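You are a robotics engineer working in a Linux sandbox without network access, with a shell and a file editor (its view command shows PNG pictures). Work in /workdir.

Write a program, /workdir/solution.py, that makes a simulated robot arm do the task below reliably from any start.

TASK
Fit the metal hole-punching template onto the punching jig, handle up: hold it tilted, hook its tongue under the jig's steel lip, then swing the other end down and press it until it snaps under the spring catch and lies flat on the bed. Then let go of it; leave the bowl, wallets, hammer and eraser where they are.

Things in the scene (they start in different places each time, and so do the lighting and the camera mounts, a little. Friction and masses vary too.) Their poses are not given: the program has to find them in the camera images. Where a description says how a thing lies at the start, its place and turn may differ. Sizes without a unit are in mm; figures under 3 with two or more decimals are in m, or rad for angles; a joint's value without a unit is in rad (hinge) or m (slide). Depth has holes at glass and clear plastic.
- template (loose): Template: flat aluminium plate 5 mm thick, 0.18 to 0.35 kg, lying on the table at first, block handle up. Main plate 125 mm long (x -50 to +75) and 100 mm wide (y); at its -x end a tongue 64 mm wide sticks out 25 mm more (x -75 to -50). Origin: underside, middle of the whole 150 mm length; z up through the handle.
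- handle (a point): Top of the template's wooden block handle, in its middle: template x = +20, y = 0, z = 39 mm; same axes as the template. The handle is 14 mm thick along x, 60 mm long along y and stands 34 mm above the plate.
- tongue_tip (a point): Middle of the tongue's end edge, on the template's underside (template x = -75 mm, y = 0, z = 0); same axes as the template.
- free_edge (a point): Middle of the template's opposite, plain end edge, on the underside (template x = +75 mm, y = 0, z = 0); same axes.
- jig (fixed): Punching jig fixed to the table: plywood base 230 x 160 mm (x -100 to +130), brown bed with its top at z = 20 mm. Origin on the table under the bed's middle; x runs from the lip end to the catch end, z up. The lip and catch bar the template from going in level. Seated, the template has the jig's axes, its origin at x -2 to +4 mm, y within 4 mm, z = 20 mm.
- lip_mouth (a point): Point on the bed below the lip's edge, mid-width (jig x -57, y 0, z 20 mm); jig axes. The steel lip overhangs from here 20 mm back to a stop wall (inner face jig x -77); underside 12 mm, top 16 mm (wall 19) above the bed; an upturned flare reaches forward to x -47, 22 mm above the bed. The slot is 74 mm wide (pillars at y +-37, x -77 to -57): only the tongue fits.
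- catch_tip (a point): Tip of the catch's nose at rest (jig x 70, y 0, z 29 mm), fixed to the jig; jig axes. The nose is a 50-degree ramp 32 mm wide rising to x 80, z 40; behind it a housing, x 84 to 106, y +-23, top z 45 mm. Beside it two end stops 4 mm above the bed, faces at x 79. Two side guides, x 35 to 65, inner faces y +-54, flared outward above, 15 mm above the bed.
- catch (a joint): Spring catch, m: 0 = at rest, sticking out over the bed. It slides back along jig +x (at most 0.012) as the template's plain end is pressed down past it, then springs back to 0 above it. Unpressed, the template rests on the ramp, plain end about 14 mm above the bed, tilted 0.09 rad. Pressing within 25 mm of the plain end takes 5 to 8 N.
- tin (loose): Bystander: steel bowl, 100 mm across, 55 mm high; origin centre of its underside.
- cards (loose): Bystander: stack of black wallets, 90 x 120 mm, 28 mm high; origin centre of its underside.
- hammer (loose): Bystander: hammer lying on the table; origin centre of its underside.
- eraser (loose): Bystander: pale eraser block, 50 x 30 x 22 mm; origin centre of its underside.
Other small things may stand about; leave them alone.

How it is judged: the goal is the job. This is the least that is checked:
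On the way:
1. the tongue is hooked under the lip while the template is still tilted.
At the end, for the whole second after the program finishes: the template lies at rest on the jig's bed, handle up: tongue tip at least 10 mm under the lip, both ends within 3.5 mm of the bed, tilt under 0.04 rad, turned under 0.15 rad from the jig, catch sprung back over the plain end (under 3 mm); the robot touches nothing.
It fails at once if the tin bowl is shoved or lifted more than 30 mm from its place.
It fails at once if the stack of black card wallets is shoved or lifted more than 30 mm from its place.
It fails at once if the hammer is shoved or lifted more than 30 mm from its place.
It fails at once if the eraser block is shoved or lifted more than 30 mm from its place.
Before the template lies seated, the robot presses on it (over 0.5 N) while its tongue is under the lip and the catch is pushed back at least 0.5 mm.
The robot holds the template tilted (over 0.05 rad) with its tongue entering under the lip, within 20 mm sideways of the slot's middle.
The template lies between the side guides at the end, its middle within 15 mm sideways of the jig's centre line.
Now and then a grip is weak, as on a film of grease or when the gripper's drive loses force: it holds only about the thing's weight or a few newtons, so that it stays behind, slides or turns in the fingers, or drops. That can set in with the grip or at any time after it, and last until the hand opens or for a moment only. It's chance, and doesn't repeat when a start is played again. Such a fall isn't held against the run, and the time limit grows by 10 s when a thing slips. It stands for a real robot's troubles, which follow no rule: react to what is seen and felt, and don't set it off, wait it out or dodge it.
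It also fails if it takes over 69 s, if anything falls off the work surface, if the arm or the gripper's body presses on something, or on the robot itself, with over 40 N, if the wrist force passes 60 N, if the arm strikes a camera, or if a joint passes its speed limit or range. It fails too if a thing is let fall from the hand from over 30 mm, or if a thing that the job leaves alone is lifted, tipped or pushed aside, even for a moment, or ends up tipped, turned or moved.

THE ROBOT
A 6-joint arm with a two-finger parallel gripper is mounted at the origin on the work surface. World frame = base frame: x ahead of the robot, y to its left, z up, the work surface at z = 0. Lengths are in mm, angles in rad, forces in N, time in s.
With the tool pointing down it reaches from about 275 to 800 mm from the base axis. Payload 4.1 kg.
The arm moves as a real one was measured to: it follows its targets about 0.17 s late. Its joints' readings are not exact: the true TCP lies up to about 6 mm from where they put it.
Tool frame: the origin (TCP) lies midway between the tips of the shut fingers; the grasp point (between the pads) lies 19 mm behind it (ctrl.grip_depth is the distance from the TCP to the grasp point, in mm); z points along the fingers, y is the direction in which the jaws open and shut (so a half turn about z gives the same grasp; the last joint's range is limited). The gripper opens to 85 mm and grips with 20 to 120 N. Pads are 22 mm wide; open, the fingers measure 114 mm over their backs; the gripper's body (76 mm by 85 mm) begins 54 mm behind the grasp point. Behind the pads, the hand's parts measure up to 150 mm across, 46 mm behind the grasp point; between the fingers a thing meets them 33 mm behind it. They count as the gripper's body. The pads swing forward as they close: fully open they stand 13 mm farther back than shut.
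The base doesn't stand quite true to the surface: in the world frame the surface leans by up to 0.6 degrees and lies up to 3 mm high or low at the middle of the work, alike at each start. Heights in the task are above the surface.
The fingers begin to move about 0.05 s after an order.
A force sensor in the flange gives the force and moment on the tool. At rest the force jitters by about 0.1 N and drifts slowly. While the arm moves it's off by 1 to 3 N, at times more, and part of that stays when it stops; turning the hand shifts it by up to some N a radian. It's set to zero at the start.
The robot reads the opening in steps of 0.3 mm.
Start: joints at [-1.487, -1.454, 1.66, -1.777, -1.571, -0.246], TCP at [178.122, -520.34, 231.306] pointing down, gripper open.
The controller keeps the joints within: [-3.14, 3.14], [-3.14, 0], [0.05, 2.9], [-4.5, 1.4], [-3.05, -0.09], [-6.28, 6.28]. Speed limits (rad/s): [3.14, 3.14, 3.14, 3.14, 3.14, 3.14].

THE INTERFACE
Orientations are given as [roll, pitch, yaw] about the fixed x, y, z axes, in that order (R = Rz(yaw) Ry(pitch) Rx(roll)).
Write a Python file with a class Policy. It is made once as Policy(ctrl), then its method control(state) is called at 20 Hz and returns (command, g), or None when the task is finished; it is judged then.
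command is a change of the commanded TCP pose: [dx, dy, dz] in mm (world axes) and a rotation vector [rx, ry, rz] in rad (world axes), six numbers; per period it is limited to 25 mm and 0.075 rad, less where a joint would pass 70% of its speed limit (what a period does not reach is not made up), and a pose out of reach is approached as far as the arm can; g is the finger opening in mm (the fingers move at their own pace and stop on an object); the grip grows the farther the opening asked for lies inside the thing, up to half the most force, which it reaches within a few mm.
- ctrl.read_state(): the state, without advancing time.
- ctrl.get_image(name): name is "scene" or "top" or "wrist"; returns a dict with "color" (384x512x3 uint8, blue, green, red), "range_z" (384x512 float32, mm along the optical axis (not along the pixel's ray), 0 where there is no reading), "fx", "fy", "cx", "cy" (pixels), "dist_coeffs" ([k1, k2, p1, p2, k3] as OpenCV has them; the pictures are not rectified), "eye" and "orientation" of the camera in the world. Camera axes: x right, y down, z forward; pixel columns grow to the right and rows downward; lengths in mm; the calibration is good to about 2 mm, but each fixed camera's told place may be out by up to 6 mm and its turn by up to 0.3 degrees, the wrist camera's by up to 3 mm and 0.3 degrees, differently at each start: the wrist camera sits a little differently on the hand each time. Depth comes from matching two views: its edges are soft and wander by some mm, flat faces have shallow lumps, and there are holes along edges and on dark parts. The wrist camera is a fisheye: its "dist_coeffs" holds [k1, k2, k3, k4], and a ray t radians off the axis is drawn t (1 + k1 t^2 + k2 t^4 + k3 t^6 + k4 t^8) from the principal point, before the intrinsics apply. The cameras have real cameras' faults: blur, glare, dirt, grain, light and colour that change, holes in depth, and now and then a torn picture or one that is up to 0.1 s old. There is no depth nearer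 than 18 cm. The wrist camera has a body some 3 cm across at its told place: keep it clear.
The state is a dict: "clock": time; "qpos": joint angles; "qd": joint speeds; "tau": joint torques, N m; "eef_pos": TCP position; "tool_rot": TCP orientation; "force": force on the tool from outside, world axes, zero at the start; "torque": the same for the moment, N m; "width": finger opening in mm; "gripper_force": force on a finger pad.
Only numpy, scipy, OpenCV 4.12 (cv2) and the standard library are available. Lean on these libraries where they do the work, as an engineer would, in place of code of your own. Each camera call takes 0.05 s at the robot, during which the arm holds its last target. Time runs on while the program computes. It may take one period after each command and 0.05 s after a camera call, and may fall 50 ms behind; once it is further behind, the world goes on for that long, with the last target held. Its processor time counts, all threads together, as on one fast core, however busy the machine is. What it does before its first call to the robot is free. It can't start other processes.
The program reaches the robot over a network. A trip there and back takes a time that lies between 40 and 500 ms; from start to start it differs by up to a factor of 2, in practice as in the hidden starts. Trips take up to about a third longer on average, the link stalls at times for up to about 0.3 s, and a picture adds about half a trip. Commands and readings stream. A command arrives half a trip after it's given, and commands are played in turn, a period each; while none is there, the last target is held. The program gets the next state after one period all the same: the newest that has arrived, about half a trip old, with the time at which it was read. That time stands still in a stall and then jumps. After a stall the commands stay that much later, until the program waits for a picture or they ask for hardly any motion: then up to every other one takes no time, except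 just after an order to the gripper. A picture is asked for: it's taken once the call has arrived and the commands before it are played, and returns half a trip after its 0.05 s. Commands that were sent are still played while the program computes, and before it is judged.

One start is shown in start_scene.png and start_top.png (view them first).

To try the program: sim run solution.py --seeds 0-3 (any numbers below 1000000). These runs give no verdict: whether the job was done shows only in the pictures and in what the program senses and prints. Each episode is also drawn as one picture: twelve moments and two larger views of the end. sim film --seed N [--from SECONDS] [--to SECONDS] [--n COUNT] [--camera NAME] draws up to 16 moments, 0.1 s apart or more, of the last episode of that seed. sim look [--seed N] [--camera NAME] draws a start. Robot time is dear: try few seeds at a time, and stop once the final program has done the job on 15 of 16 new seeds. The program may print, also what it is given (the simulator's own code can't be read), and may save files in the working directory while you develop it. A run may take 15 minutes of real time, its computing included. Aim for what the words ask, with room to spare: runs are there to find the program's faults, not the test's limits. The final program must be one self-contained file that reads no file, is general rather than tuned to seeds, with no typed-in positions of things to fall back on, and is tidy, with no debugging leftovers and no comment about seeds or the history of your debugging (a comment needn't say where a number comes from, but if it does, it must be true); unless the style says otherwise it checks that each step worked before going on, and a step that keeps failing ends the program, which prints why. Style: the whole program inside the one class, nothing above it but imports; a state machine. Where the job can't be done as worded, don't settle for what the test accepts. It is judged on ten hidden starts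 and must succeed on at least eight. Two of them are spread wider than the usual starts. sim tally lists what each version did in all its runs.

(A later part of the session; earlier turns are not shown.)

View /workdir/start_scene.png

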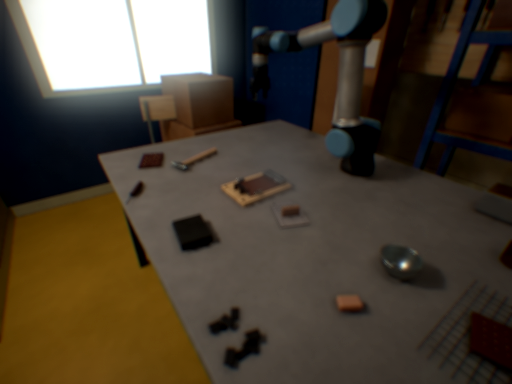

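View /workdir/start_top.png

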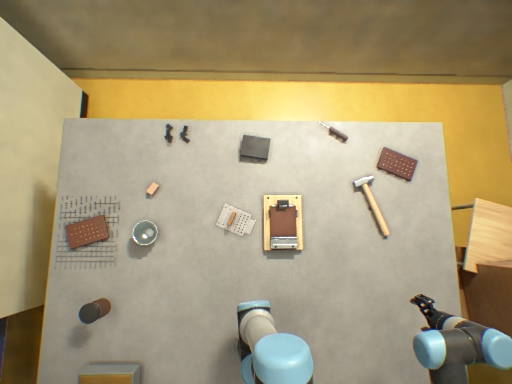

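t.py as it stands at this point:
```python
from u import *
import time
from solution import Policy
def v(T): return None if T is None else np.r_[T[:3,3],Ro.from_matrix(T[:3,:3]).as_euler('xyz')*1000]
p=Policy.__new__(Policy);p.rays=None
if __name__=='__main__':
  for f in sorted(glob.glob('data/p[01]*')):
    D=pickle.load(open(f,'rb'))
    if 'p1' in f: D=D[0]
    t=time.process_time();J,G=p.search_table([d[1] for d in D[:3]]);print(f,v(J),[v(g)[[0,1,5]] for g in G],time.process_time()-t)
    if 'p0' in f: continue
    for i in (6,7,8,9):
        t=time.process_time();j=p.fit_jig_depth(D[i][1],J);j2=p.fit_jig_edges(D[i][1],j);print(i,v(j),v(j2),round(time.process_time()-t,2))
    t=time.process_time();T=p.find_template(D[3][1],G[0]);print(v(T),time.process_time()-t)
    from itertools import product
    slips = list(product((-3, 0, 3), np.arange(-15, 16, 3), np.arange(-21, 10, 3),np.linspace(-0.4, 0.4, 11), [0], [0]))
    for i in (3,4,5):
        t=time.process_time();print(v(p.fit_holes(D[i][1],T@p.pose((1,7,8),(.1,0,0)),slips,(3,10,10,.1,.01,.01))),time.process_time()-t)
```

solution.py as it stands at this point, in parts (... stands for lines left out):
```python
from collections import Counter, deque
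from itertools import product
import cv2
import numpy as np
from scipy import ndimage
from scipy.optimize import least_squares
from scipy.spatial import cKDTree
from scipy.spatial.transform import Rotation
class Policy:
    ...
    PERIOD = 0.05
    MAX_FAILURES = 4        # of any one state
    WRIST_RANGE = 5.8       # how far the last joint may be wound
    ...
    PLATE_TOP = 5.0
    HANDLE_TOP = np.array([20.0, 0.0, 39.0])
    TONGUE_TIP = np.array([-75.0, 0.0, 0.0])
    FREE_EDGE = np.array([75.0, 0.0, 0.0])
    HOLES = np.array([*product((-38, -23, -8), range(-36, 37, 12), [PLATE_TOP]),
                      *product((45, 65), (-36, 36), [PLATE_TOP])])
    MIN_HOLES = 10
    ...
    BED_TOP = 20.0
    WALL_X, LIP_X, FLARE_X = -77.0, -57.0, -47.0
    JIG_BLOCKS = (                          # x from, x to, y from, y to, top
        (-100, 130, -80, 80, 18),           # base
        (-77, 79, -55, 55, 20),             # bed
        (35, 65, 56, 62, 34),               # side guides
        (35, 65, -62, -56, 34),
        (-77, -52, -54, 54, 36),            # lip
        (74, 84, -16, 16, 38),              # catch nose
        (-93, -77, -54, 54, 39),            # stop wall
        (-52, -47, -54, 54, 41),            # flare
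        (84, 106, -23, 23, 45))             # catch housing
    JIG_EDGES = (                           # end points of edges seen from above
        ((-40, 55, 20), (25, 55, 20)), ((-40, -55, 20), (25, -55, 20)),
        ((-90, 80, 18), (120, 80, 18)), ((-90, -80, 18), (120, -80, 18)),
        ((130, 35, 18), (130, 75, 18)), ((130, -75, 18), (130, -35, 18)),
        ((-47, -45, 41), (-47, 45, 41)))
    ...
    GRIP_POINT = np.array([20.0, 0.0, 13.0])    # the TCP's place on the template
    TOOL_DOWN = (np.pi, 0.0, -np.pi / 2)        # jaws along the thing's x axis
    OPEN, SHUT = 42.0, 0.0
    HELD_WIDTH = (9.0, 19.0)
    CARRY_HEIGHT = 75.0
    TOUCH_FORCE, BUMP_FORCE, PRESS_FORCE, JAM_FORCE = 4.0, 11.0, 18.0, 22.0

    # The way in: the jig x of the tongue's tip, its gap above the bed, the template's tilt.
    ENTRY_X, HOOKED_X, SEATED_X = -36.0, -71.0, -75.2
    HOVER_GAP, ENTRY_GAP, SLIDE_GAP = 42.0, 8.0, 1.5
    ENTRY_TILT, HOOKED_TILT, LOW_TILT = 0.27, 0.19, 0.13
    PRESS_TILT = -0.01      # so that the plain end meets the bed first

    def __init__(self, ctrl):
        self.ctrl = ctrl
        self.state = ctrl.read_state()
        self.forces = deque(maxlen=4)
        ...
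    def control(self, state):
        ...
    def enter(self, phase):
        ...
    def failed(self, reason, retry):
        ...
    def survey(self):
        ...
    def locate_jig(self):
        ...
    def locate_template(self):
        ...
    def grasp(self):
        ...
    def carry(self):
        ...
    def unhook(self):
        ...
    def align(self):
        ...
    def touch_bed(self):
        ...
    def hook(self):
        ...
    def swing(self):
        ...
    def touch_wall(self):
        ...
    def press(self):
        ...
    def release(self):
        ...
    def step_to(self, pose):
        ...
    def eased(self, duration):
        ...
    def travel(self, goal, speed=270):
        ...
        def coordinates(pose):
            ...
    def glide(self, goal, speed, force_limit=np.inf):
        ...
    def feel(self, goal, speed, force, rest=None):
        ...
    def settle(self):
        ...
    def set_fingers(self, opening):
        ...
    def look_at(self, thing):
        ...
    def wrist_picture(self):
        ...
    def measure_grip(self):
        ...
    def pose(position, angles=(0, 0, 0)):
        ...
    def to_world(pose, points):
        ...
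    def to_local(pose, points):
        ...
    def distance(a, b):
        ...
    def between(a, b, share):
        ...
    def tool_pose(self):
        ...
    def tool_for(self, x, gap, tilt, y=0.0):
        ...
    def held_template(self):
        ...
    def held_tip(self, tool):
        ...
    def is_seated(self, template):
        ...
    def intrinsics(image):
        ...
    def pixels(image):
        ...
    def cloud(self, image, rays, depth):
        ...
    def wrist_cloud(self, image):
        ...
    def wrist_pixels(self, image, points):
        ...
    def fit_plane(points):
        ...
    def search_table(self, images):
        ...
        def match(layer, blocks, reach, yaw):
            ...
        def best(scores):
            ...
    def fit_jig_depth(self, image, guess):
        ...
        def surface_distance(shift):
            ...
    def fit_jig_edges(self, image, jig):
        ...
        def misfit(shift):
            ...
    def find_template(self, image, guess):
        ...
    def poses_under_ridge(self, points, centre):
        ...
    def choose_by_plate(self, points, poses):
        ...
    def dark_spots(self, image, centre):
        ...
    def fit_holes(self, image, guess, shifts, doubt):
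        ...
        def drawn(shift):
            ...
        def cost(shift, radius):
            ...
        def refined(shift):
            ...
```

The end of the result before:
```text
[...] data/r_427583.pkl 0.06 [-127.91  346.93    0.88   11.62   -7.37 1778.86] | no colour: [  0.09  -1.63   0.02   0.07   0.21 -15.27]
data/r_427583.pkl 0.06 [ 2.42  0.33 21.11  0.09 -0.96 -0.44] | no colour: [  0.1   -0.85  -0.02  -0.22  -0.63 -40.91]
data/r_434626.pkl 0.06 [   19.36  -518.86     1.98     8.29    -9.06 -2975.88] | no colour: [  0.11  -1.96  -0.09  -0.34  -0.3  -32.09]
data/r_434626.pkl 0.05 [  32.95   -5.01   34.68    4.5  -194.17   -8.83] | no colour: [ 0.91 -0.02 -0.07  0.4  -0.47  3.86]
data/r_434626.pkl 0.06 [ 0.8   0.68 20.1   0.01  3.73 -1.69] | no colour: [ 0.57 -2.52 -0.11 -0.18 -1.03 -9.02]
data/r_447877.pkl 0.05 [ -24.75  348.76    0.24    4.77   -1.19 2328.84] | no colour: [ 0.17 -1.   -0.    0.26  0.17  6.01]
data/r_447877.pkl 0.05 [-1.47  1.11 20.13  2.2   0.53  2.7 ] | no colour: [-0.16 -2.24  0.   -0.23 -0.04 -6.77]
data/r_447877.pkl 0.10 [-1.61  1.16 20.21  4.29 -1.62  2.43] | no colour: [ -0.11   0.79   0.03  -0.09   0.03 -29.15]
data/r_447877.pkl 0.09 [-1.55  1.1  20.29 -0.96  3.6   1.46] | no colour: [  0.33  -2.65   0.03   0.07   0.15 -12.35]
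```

```bash
cd /workdir; sed -i 's/0.27, 0.19, 0.13$/0.27, 0.19, 0.135/' solution.py; cat solution.py wrap.txt > dbg.py; sim run dbg.py --seeds 11,12,19,28,32,33 | grep -v -E '> [0-9.]+ (survey|locate_jig|touch_bed|swing|touch_wall|align)|drawn'
```

```text
seed 11: ran (27.31 s, 0.87 s of it while the program computed)
  peaks (forces smoothed over 0.04 s; joint_speed as a share of its limit): {'wrist_N': 21.69, 'joint_speed': 0.39}
  printed:
      > 3.2 locate_template w42.1
      > 6.0 grasp w42.1 T in jig [2.5, 425.2, 0.7, 9.4, 2.0, -485.2]
      > 9.1 carry w13.1
        grip [-0.8, -0.5, 0.3, -6.7, -0.1, -0.8]
      > 16.2 hook w13.1 felt [-0.0, 0.0, -0.2]
        grip [-0.8, -0.6, 0.5, -4.4, 0.1, 0.8]
      > 21.0 press w13.1 felt [-0.2, 0.0, -0.2]
        grip [-0.9, -0.3, -0.4, -5.5, 0.0, 1.9]
      > 23.7 release w13.1
      > 24.6 locate_template w42.1
    The template lies seated.
      > 25.7 done w42.1 T in jig [-0.0, 0.2, 20.2, -1.2, -0.5, 0.5]
    data/r_417142.pkl
seed 12: ran (26.93 s, 0.89 s of it while the program computed)
  peaks (forces smoothed over 0.04 s; joint_speed as a share of its limit): {'wrist_N': 21.04, 'joint_speed': 0.58}
  printed:
      > 4.9 locate_template w42.1
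      > 7.0 grasp w42.1 T in jig [-89.4, -186.9, 0.6, 2.0, 2.5, 926.6]
      > 10.1 carry w12.8
        grip [0.4, -0.6, 0.4, -3.6, -0.2, -0.6]
      > 16.0 hook w12.8 felt [0.0, 0.0, 0.3]
        grip [0.4, -0.6, 0.3, 3.7, -0.2, 1.0]
      > 20.5 press w12.8 felt [-0.6, 0.0, 0.3]
        grip [0.5, -0.5, -0.1, -11.0, -0.1, 0.6]
      > 23.3 release w12.8
      > 24.3 locate_template w42.1
    The template lies seated.
      > 25.4 done w42.1 T in jig [0.3, 1.0, 20.0, -0.2, 1.5, -0.1]
    data/r_428600.pkl
seed 19: ran (30.92 s, 0.86 s of it while the program computed)
  peaks (forces smoothed over 0.04 s; joint_speed as a share of its limit): {'wrist_N': 23.03, 'joint_speed': 0.3}
  printed:
      > 5.7 locate_template w42.1
      > 9.0 grasp w42.1 T in jig [245.2, -358.9, -0.2, -0.7, 0.4, -2108.8]
      > 12.2 carry w12.8
        grip [1.7, 0.2, -0.2, -4.0, -0.1, -3.2]
      > 19.6 hook w12.8 felt [-0.0, 0.0, 0.1]
        grip [1.7, 0.1, -0.1, -1.4, 0.3, -2.4]
      > 24.1 press w12.8 felt [0.6, 0.0, 0.1]
        grip [1.8, -0.0, -0.6, -12.0, 0.4, -3.5]
      > 27.1 release w12.8
      > 28.1 locate_template w42.1
    The template lies seated.
      > 29.3 done w42.1 T in jig [0.9, 0.6, 20.2, 3.3, 1.3, 0.2]
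    data/r_443160.pkl
seed 28: ran (31.34 s, 0.89 s of it while the program computed)
  peaks (forces smoothed over 0.04 s; joint_speed as a share of its limit): {'wrist_N': 20.78, 'joint_speed': 0.51}
  printed:
      > 4.3 locate_template w42.1
      > 8.5 grasp w42.1 T in jig [-97.9, 305.9, 1.7, -3.3, 4.0, -2802.9]
      > 11.7 carry w13.1
        grip [1.5, -0.4, 0.2, -13.5, -0.5, -0.2]
      > 19.8 hook w13.1 felt [0.0, 0.0, 0.2]
        grip [1.4, -0.1, -0.5, -4.2, -0.6, -0.2]
      > 24.4 press w13.1 felt [0.2, 0.0, 0.2]
        grip [1.3, 0.2, -1.0, -1.0, 0.4, 3.6]
      > 27.6 release w13.1
      > 28.6 locate_template w42.1
    The template lies seated.
      > 29.7 done w42.1 T in jig [0.9, 0.1, 20.0, 2.0, -4.2, 0.9]
    data/r_441883.pkl
seed 32: ran (30.52 s, 0.8 s of it while the program computed)
  peaks (forces smoothed over 0.04 s; joint_speed as a share of its limit): {'wrist_N': 20.42, 'joint_speed': 0.39}
  printed:
      > 5.5 locate_template w42.1
      > 8.7 grasp w42.1 T in jig [100.5, -520.4, 1.4, -6.0, 5.7, 773.4]
      > 12.0 carry w12.8
        grip [0.5, -0.2, -0.8, 4.5, 0.1, -2.2]
      > 19.6 hook w12.8 felt [-0.0, 0.0, -1.1]
        grip [0.5, -0.2, -0.7, 2.2, 0.4, -2.9]
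      > 23.9 press w12.8 felt [0.3, 0.0, -1.1]
        grip [0.6, -0.4, -0.9, -4.7, 0.6, -0.7]
      > 26.6 release w12.8
      > 27.5 locate_template w42.1
    The template lies seated.
      > 28.8 done w42.1 T in jig [0.6, 0.6, 20.0, 1.1, -3.5, 2.3]
    data/r_435057.pkl
seed 33: ran (28.9 s, 0.77 s of it while the program computed)
  peaks (forces smoothed over 0.04 s; joint_speed as a share of its limit): {'wrist_N': 20.4, 'joint_speed': 0.3}
  printed:
      > 5.0 locate_template w42.1
      > 7.6 grasp w42.1 T in jig [167.9, -254.4, -0.4, -3.9, -6.6, -1131.6]
      > 10.9 carry w12.8
        grip [0.1, 0.1, -0.4, -0.4, 0.7, -1.6]
      > 17.7 hook w12.8 felt [0.0, -0.0, -0.8]
        grip [-0.1, 0.5, -1.0, 11.6, 0.3, -1.8]
      > 22.2 press w12.8 felt [0.9, -0.0, -0.8]
        grip [0.2, 0.3, -0.6, 13.0, 0.0, 1.0]
      > 25.1 release w12.8
      > 26.1 locate_template w42.1
    The template lies seated.
      > 27.2 done w42.1 T in jig [1.5, 0.7, 20.0, -1.5, -0.1, -0.2]
    data/r_440466.pkl
6 run
```

```bash
cd /workdir; cat > h5.py <<'E'
from t import *
R=[]
for f in sorted(glob.glob('data/r_*')):
    L,I=pickle.load(open(f,'rb'));J=I[4][3];o=[];c=[]
    for im in (I[3][1],I[-1][1]):
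        P=p.to_local(J,p.wrist_cloud(im)).reshape(-1,3);k=(abs(P[:,1])<12)&(P[:,0]>60)&(P[:,0]<95)&(P[:,2]>31)&(P[:,2]<38)
        o.append(np.median(P[k,0]-(P[k,2]-29)/1.15))
        x,y=np.meshgrid(np.arange(50,110,.25),np.arange(-30,30,.25));c.append(cv2.remap(im['color'],p.wrist_pixels(im,p.to_world(J,np.dstack([x,y,x*0+29]))).astype('f4'),None,2))
    F=np.array([l[1]['force'][2] for l in L if l[0]=='press']);F0=[l[1]['force'][2] for l in L if l[0]=='release'][-12]
    print(f,'nose tip x before/after',np.array(o),'net push on ramp',(F[:26].max()-F0).round(1));R.append(np.vstack(c))
cv2.imwrite('m.png',np.vstack([np.hstack(R[:6]),np.hstack(R[6:12])]))
E
python3 h5.py; sed -n 1,335p solution.py; awk 'length>100' solution.py
```

View /workdir/m.png

```text
data/r_409259.pkl nose tip x before/after [70.75 69.68] net push on ramp 2.6
data/r_411811.pkl nose tip x before/after [70.79 71.  ] net push on ramp 2.8
data/r_417142.pkl nose tip x before/after [69.95 69.73] net push on ramp 3.9
data/r_420549.pkl nose tip x before/after [70.88 69.92] net push on ramp 4.4
data/r_420995.pkl nose tip x before/after [69.82 70.15] net push on ramp 2.8
data/r_427583.pkl nose tip x before/after [68.92 68.72] net push on ramp -0.0
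data/r_428600.pkl nose tip x before/after [69.67 70.26] net push on ramp 5.0
data/r_434626.pkl nose tip x before/after [69.91 69.67] net push on ramp 3.6
data/r_435057.pkl nose tip x before/after [70.41 70.53] net push on ramp 2.6
data/r_440466.pkl nose tip x before/after [70.55 69.79] net push on ramp 2.5
data/r_441883.pkl nose tip x before/after [69.46 69.78] net push on ramp 4.1
data/r_443160.pkl nose tip x before/after [70.41 70.66] net push on ramp 2.3
from collections import Counter, deque
from itertools import product

import cv2
import numpy as np
from scipy import ndimage
from scipy.optimize import least_squares
from scipy.spatial import cKDTree
from scipy.spatial.transform import Rotation


class Policy:
    """Hooks the punching template under the jig's lip and snaps it under the catch.

    A state machine. Each state is a generator that yields one command per period
    and returns the name of the next state:

        survey > locate_jig > locate_template > grasp > carry > align > touch_bed
               > hook > swing > touch_wall > press > release > locate_template > done

    If the template slips or jams, the hand lets go, finds it again and takes a new
    grip; a template found with its tongue in the slot goes by unhook, not carry.

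    Poses are 4x4 matrices; units are mm, rad, N and s.
    """

    PERIOD = 0.05
    MAX_FAILURES = 4        # of any one state
    WRIST_RANGE = 5.8       # how far the last joint may be wound

    # Template, in its own frame. The holes were measured in wrist camera pictures.
    PLATE_TOP = 5.0
    HANDLE_TOP = np.array([20.0, 0.0, 39.0])
    TONGUE_TIP = np.array([-75.0, 0.0, 0.0])
    FREE_EDGE = np.array([75.0, 0.0, 0.0])
    HOLES = np.array([*product((-38, -23, -8), range(-36, 37, 12), [PLATE_TOP]),
                      *product((45, 65), (-36, 36), [PLATE_TOP])])
    MIN_HOLES = 10

    # Jig, in its own frame.
    BED_TOP = 20.0
    WALL_X, LIP_X, FLARE_X = -77.0, -57.0, -47.0
    JIG_BLOCKS = (                          # x from, x to, y from, y to, top
        (-100, 130, -80, 80, 18),           # base
        (-77, 79, -55, 55, 20),             # bed
        (35, 65, 56, 62, 34),               # side guides
        (35, 65, -62, -56, 34),
        (-77, -52, -54, 54, 36),            # lip
        (74, 84, -16, 16, 38),              # catch nose
        (-93, -77, -54, 54, 39),            # stop wall
        (-52, -47, -54, 54, 41),            # flare
        (84, 106, -23, 23, 45))             # catch housing
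    JIG_EDGES = (                           # end points of edges seen from above
        ((-40, 55, 20), (25, 55, 20)), ((-40, -55, 20), (25, -55, 20)),
        ((-90, 80, 18), (120, 80, 18)), ((-90, -80, 18), (120, -80, 18)),
        ((130, 35, 18), (130, 75, 18)), ((130, -75, 18), (130, -35, 18)),
        ((-47, -45, 41), (-47, 45, 41)))

    # Handling.
    GRIP_POINT = np.array([20.0, 0.0, 13.0])    # the TCP's place on the template
    TOOL_DOWN = (np.pi, 0.0, -np.pi / 2)        # jaws along the thing's x axis
    OPEN, SHUT = 42.0, 0.0
    HELD_WIDTH = (9.0, 19.0)
    CARRY_HEIGHT = 75.0
    TOUCH_FORCE, BUMP_FORCE, PRESS_FORCE, JAM_FORCE = 4.0, 11.0, 18.0, 22.0

    # The way in: the jig x of the tongue's tip, its gap above the bed, the template's tilt.
    ENTRY_X, HOOKED_X, SEATED_X = -36.0, -71.0, -75.2
    HOVER_GAP, ENTRY_GAP, SLIDE_GAP = 42.0, 8.0, 1.5
    ENTRY_TILT, HOOKED_TILT, LOW_TILT = 0.27, 0.19, 0.135
    PRESS_TILT = -0.01      # so that the plain end meets the bed first

    def __init__(self, ctrl):
        self.ctrl = ctrl
        self.state = ctrl.read_state()
        self.forces = deque(maxlen=4)
        self.target = self.tool_pose()      # the commanded TCP pose
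        self.opening = self.OPEN
        self.holding = False
        self.pressed = False
        self.rays = None                    # of the wrist camera's pixels
        self.jig = None                     # as seen
        self.felt_jig = None                # as corrected by touch, for the present grip
        self.template = None
        self.other_guesses = []             # where else the template may lie
        self.grip = None                    # the TCP's pose in the template's frame
        self.failures = Counter()
        self.enter("survey")

    # ---------------------------------------------------------------- state machine

    def control(self, state):
        self.state = state
        self.forces.append(state["force"])
        if self.holding and state["width"] < self.HELD_WIDTH[0]:
            self.enter(self.failed("the template slipped out of the fingers", "release"))
        while self.phase not in ("done", "given_up"):
            try:
                return next(self.steps), self.opening
            except StopIteration as end:
                self.enter(end.value)
        return None

    def enter(self, phase):
        self.phase = phase
        if phase not in ("done", "given_up"):
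            self.steps = getattr(self, phase)()

    def failed(self, reason, retry):
        """Reports that the current state failed and names the state to go on with."""
        self.failures[self.phase] += 1
        print(f"{self.state['clock']:.1f} s, {self.phase}: {reason}")
        if self.failures[self.phase] < self.MAX_FAILURES:
            return retry
        print(f"Giving up: {self.phase} failed {self.MAX_FAILURES} times.")
        return "given_up"

    # ----------------------------------------------------------------------- states

    def survey(self):
        """Finds the jig and the template roughly, with the top camera."""
        yield np.zeros(6)
        found = self.search_table([self.ctrl.get_image("top") for _ in range(3)])
        if found is None:
            return self.failed("no jig in the top camera's view", "survey")
        self.jig, (self.template, *self.other_guesses) = found
        return "locate_jig"

    def locate_jig(self):
        """Measures the jig with the hand turned as for hooking, so that errors cancel."""
        image = yield from self.look_at(self.jig)
        jig = self.fit_jig_depth(image, self.jig)
        if jig is None:
            return self.failed("the jig's shape does not fit the close view", "survey")
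        self.jig = self.fit_jig_edges(image, jig)
        return "locate_template"

    def locate_template(self):
        """Measures the loose template, and ends the job if it lies seated."""
        image = yield from self.look_at(self.template)
        template = self.find_template(image, self.template)
        if template is None:
            if self.other_guesses and self.failures[self.phase]:
                self.template = self.other_guesses.pop(0)
            return self.failed("no template in the close view", "locate_template")
        distance = np.linalg.norm(template[:2, 3] - self.template[:2, 3])
        self.template, self.other_guesses = template, []
        if distance > 70:
            return self.failed("the template lies too far aside to measure", "locate_template")
        if self.is_seated(template):
            print("The template lies seated." if self.pressed else
                  "The template lies seated, but it fell into place without being pressed.")
            return "done"
        self.failures[self.phase] = 0
        return "grasp"

    def grasp(self):
        """Takes the handle by its broad faces."""
        self.grip = self.pose(self.GRIP_POINT, self.TOOL_DOWN)
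        self.felt_jig = self.jig
        goal = self.template @ self.grip
        yield from self.travel(goal @ self.pose((0, 0, -45)))
        yield from self.settle()
        if (yield from self.glide(goal, 60, self.BUMP_FORCE)):
            return self.failed("the fingers met something on the way down", "release")
        yield from self.settle()
        yield from self.set_fingers(self.SHUT)
        if not self.HELD_WIDTH[0] < self.state["width"] < self.HELD_WIDTH[1]:
            return self.failed("the handle is not between the fingers", "release")
        self.holding = True
        x, y, z = self.to_local(self.jig, self.to_world(self.template, self.TONGUE_TIP))
        in_slot = self.WALL_X - 5 < x < self.ENTRY_X and abs(y) < 60 and z < self.BED_TOP + 12
        return "unhook" if in_slot else "carry"

    def carry(self):
        """Lifts the template clear of everything and brings it, tilted, over the jig."""
        lifted = self.target.copy()
        lifted[2, 3] = max(self.jig[2, 3] + self.CARRY_HEIGHT + self.GRIP_POINT[2],
                           lifted[2, 3] + 50)
        if (yield from self.glide(lifted, 90, self.JAM_FORCE)):
            return self.failed("the template is stuck where it lies", "release")
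        hover = self.tool_for(self.ENTRY_X, self.HOVER_GAP, self.ENTRY_TILT)
        yield from self.travel(hover, speed=200)
        return "align"

    def unhook(self):
        """Draws the tongue back out of the slot, to hook it afresh."""
        x, y, _ = self.held_tip(self.target)
        for goal in (self.tool_for(x + 1, self.SLIDE_GAP, self.HOOKED_TILT, y),
                     self.tool_for(self.ENTRY_X, self.SLIDE_GAP, self.ENTRY_TILT, y),
                     self.tool_for(self.ENTRY_X, self.ENTRY_GAP, self.ENTRY_TILT)):
            if (yield from self.glide(goal, 35, self.JAM_FORCE)):
                return self.failed("the template is stuck in the slot", "release")
        return "align"

    def align(self):
        """Measures the template in the hand and sets its tongue before the slot."""
        yield from self.measure_grip()
        entry = self.tool_for(self.ENTRY_X, self.ENTRY_GAP, self.ENTRY_TILT)
        if (yield from self.glide(entry, 35, self.BUMP_FORCE)):
            return self.failed("the template met something above the bed", "release")
        return "touch_bed"

    def touch_bed(self):
        """Lowers the tongue until it feels the bed, which fixes the jig's height."""
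        yield from self.settle()
        below = self.tool_for(self.ENTRY_X, -7, self.ENTRY_TILT)
        contact = yield from self.feel(below, 6, self.TOUCH_FORCE)
        if contact is None:
            return self.failed("the tongue did not feel the bed", "release")
        error = self.held_tip(contact)[2] - self.BED_TOP
        self.felt_jig = self.felt_jig @ self.pose((0, 0, error))
        yield from self.glide(self.tool_for(self.ENTRY_X, self.SLIDE_GAP, self.ENTRY_TILT), 20)
        return "hook"

    def hook(self):
        """Slides the tilted tongue under the lip."""
        yield from self.settle()
        hooked = self.tool_for(self.HOOKED_X, self.SLIDE_GAP, self.HOOKED_TILT)
        if (yield from self.glide(hooked, 20, self.BUMP_FORCE)):
            return self.failed("the tongue jammed on the way into the slot", "release")
        return "swing"

    def swing(self):
        """Swings the plain end down about the tongue's tip, to just above the catch."""
        goal = self.tool_for(self.HOOKED_X - 2, self.SLIDE_GAP, self.LOW_TILT)
        if (yield from self.glide(goal, 15, self.BUMP_FORCE)):
            return self.failed("the template met something above the catch", "release")
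        return "touch_wall"

    def touch_wall(self):
        """Pushes the tongue home until it feels the stop wall, then eases off."""
        yield from self.settle()
        beyond = self.tool_for(self.WALL_X - 6, self.SLIDE_GAP, self.LOW_TILT)
        contact = yield from self.feel(beyond, 5, self.TOUCH_FORCE)
        if contact is None:
            return self.failed("the tongue did not feel the stop wall", "release")
        overhang = self.PLATE_TOP * np.sin(self.LOW_TILT)   # the top corner touches first
        error = self.held_tip(contact)[0] - overhang - self.WALL_X
        self.felt_jig = self.felt_jig @ self.pose((error, 0, 0))
        yield from self.glide(self.tool_for(self.SEATED_X, self.SLIDE_GAP, self.LOW_TILT), 20)
        yield from self.measure_grip()
        return "press"

    def press(self):
        """Presses the plain end past the catch until the bed resists, and checks by sight."""
        rest = np.mean(self.forces, axis=0)
        for gap, speed in ((1, 8), (-5, 3)):
            goal = self.tool_for(self.SEATED_X, gap, self.PRESS_TILT)
            if (yield from self.feel(goal, speed, self.PRESS_FORCE, rest)) is not None:
                break
        self.pressed = True
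        slipped = yield from self.measure_grip()
        if not self.is_seated(self.held_template()):
            press_on = slipped and not self.failures[self.phase]
            return self.failed("the template did not snap in", "press" if press_on else "release")
        return "release"

    def release(self):
        """Opens the fingers and draws them off the handle."""
        self.holding = False
        self.template = self.held_template()
        yield from self.set_fingers(self.OPEN)
        yield from self.glide(self.target @ self.pose((0, 0, -45)), 90)
        return "locate_template"

    # ----------------------------------------------------------------------- motion

    def step_to(self, pose):
        """The command that moves the target to a pose."""
        turn = Rotation.from_matrix(pose[:3, :3] @ self.target[:3, :3].T).as_rotvec()
        command = np.r_[pose[:3, 3] - self.target[:3, 3], turn]
        self.target = pose
        return command

    def eased(self, duration):
        """Shares of a move, one per period, with a gentle start and stop."""
        count = max(4, int(np.ceil(duration / self.PERIOD)))
        return (1 - np.cos(np.linspace(0, np.pi, count + 1)[1:])) / 2

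    def travel(self, goal, speed=270):
        """Moves through free space, around the base and within the last joint's range."""
        def coordinates(pose):
            x, y, z = pose[:3, 3]
            upright = pose[:3, :3] @ np.diag([1, -1, -1])
            return np.r_[np.hypot(x, y), np.arctan2(y, x), z,
                         Rotation.from_matrix(upright).as_euler("xyz")]

        start = coordinates(self.target)
        change = coordinates(goal) - start
        change[5] = (change[5] + np.pi) % (2 * np.pi) - np.pi
        last_joint = self.state["qpos"][5] + change[1] - change[5]
        if abs(last_joint) > self.WRIST_RANGE:
            change[5] += 2 * np.pi * np.sign(last_joint)
        radius = start[0] + max(change[0], 0)
        duration = max(np.linalg.norm(change[:3] * (1, radius, 1)) / speed,
                       np.linalg.norm(change[3:]) / 0.9, abs(change[1] - change[5]) / 1.25, 0.6)
        for share in self.eased(duration):
            r, azimuth, z, roll, pitch, yaw = start + share * change
            yield self.step_to(self.pose((r * np.cos(azimuth), r * np.sin(azimuth), z),
                                         (roll + np.pi, pitch, yaw)))

    def glide(self, goal, speed, force_limit=np.inf):
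        """Moves straight to a pose; backs off and returns True if something is in the way."""
        start, rest = self.target, np.mean(self.forces, axis=0)
        for share in self.eased(self.distance(start, goal) / speed):
            yield self.step_to(self.between(start, goal, share))
            if np.linalg.norm(self.state["force"] - rest) > force_limit:
                here = self.tool_pose()
                yield self.step_to(self.between(here, start, 2 / max(self.distance(here, start), 2)))
                return True
        return False

    def feel(self, goal, speed, force, rest=None):
        """Creeps toward a pose; returns the TCP's pose where a force resists, else None."""
        start = self.target
        rest = np.mean(self.forces, axis=0) if rest is None else rest
        back = start[:3, 3] - goal[:3, 3]
        back /= np.linalg.norm(back)
        count = int(np.ceil(self.distance(start, goal) / speed / self.PERIOD))
        for share in np.linspace(0, 1, count + 1)[1:]:
            yield self.step_to(self.between(start, goal, share))
            if (self.state["force"] - rest) @ back > force:
                contact = self.tool_pose()
                yield self.step_to(contact)
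                return contact
        return None

    def settle(self):
        """Waits for the arm to rest on its target; if it falls short, orders the rest."""
        goal = self.target
        for try_again in (True, False):
            deadline = self.state["clock"] + 1.5
            while self.state["clock"] < deadline:
                yield np.zeros(6)
                yield self.step_to(self.between(here, start, 2 / max(self.distance(here, start), 2)))
        local = self.to_local(self.pose(image["eye"], image["orientation"]), points).reshape(-1, 1, 3)
            score = cv2.matchTemplate(layer, cv2.GaussianBlur(model, (0, 0), 1), cv2.TM_CCOEFF_NORMED)
        blocks = ((-70, 55, -50, 50, 5), (-95, 0, -32, 32, 5), (-7, 7, -30, 30, 39))  # about the handle
        scores[:, np.all(np.abs(self.to_local(jig, ground)[..., :2] - (15, 0)) < (125, 90), axis=2)] = 0
            return np.minimum.reduce([z] + [np.maximum.reduce([x0 - x, x - x1, y0 - y, y - y1, z - top])
        peaks &= cv2.erode(patch, ring) - patch > 0.4 * np.abs(ring_mean - patch)  # brighter all round
            return self.wrist_pixels(image, self.to_world(pivot, holes @ turn + shift[..., None, :3]))
Traceback (most recent call last):
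  File "/workdir/h5.py", line 10, in <module>
    print(f,'nose tip x before/after',np.array(o),'net push on ramp',(F[:26].max()-F0).round(1));R.append(np.vstack(c))
                                                                      ~~~~~~~~~~^^
ValueError: zero-size array to reduction operation maximum which has no identity
```

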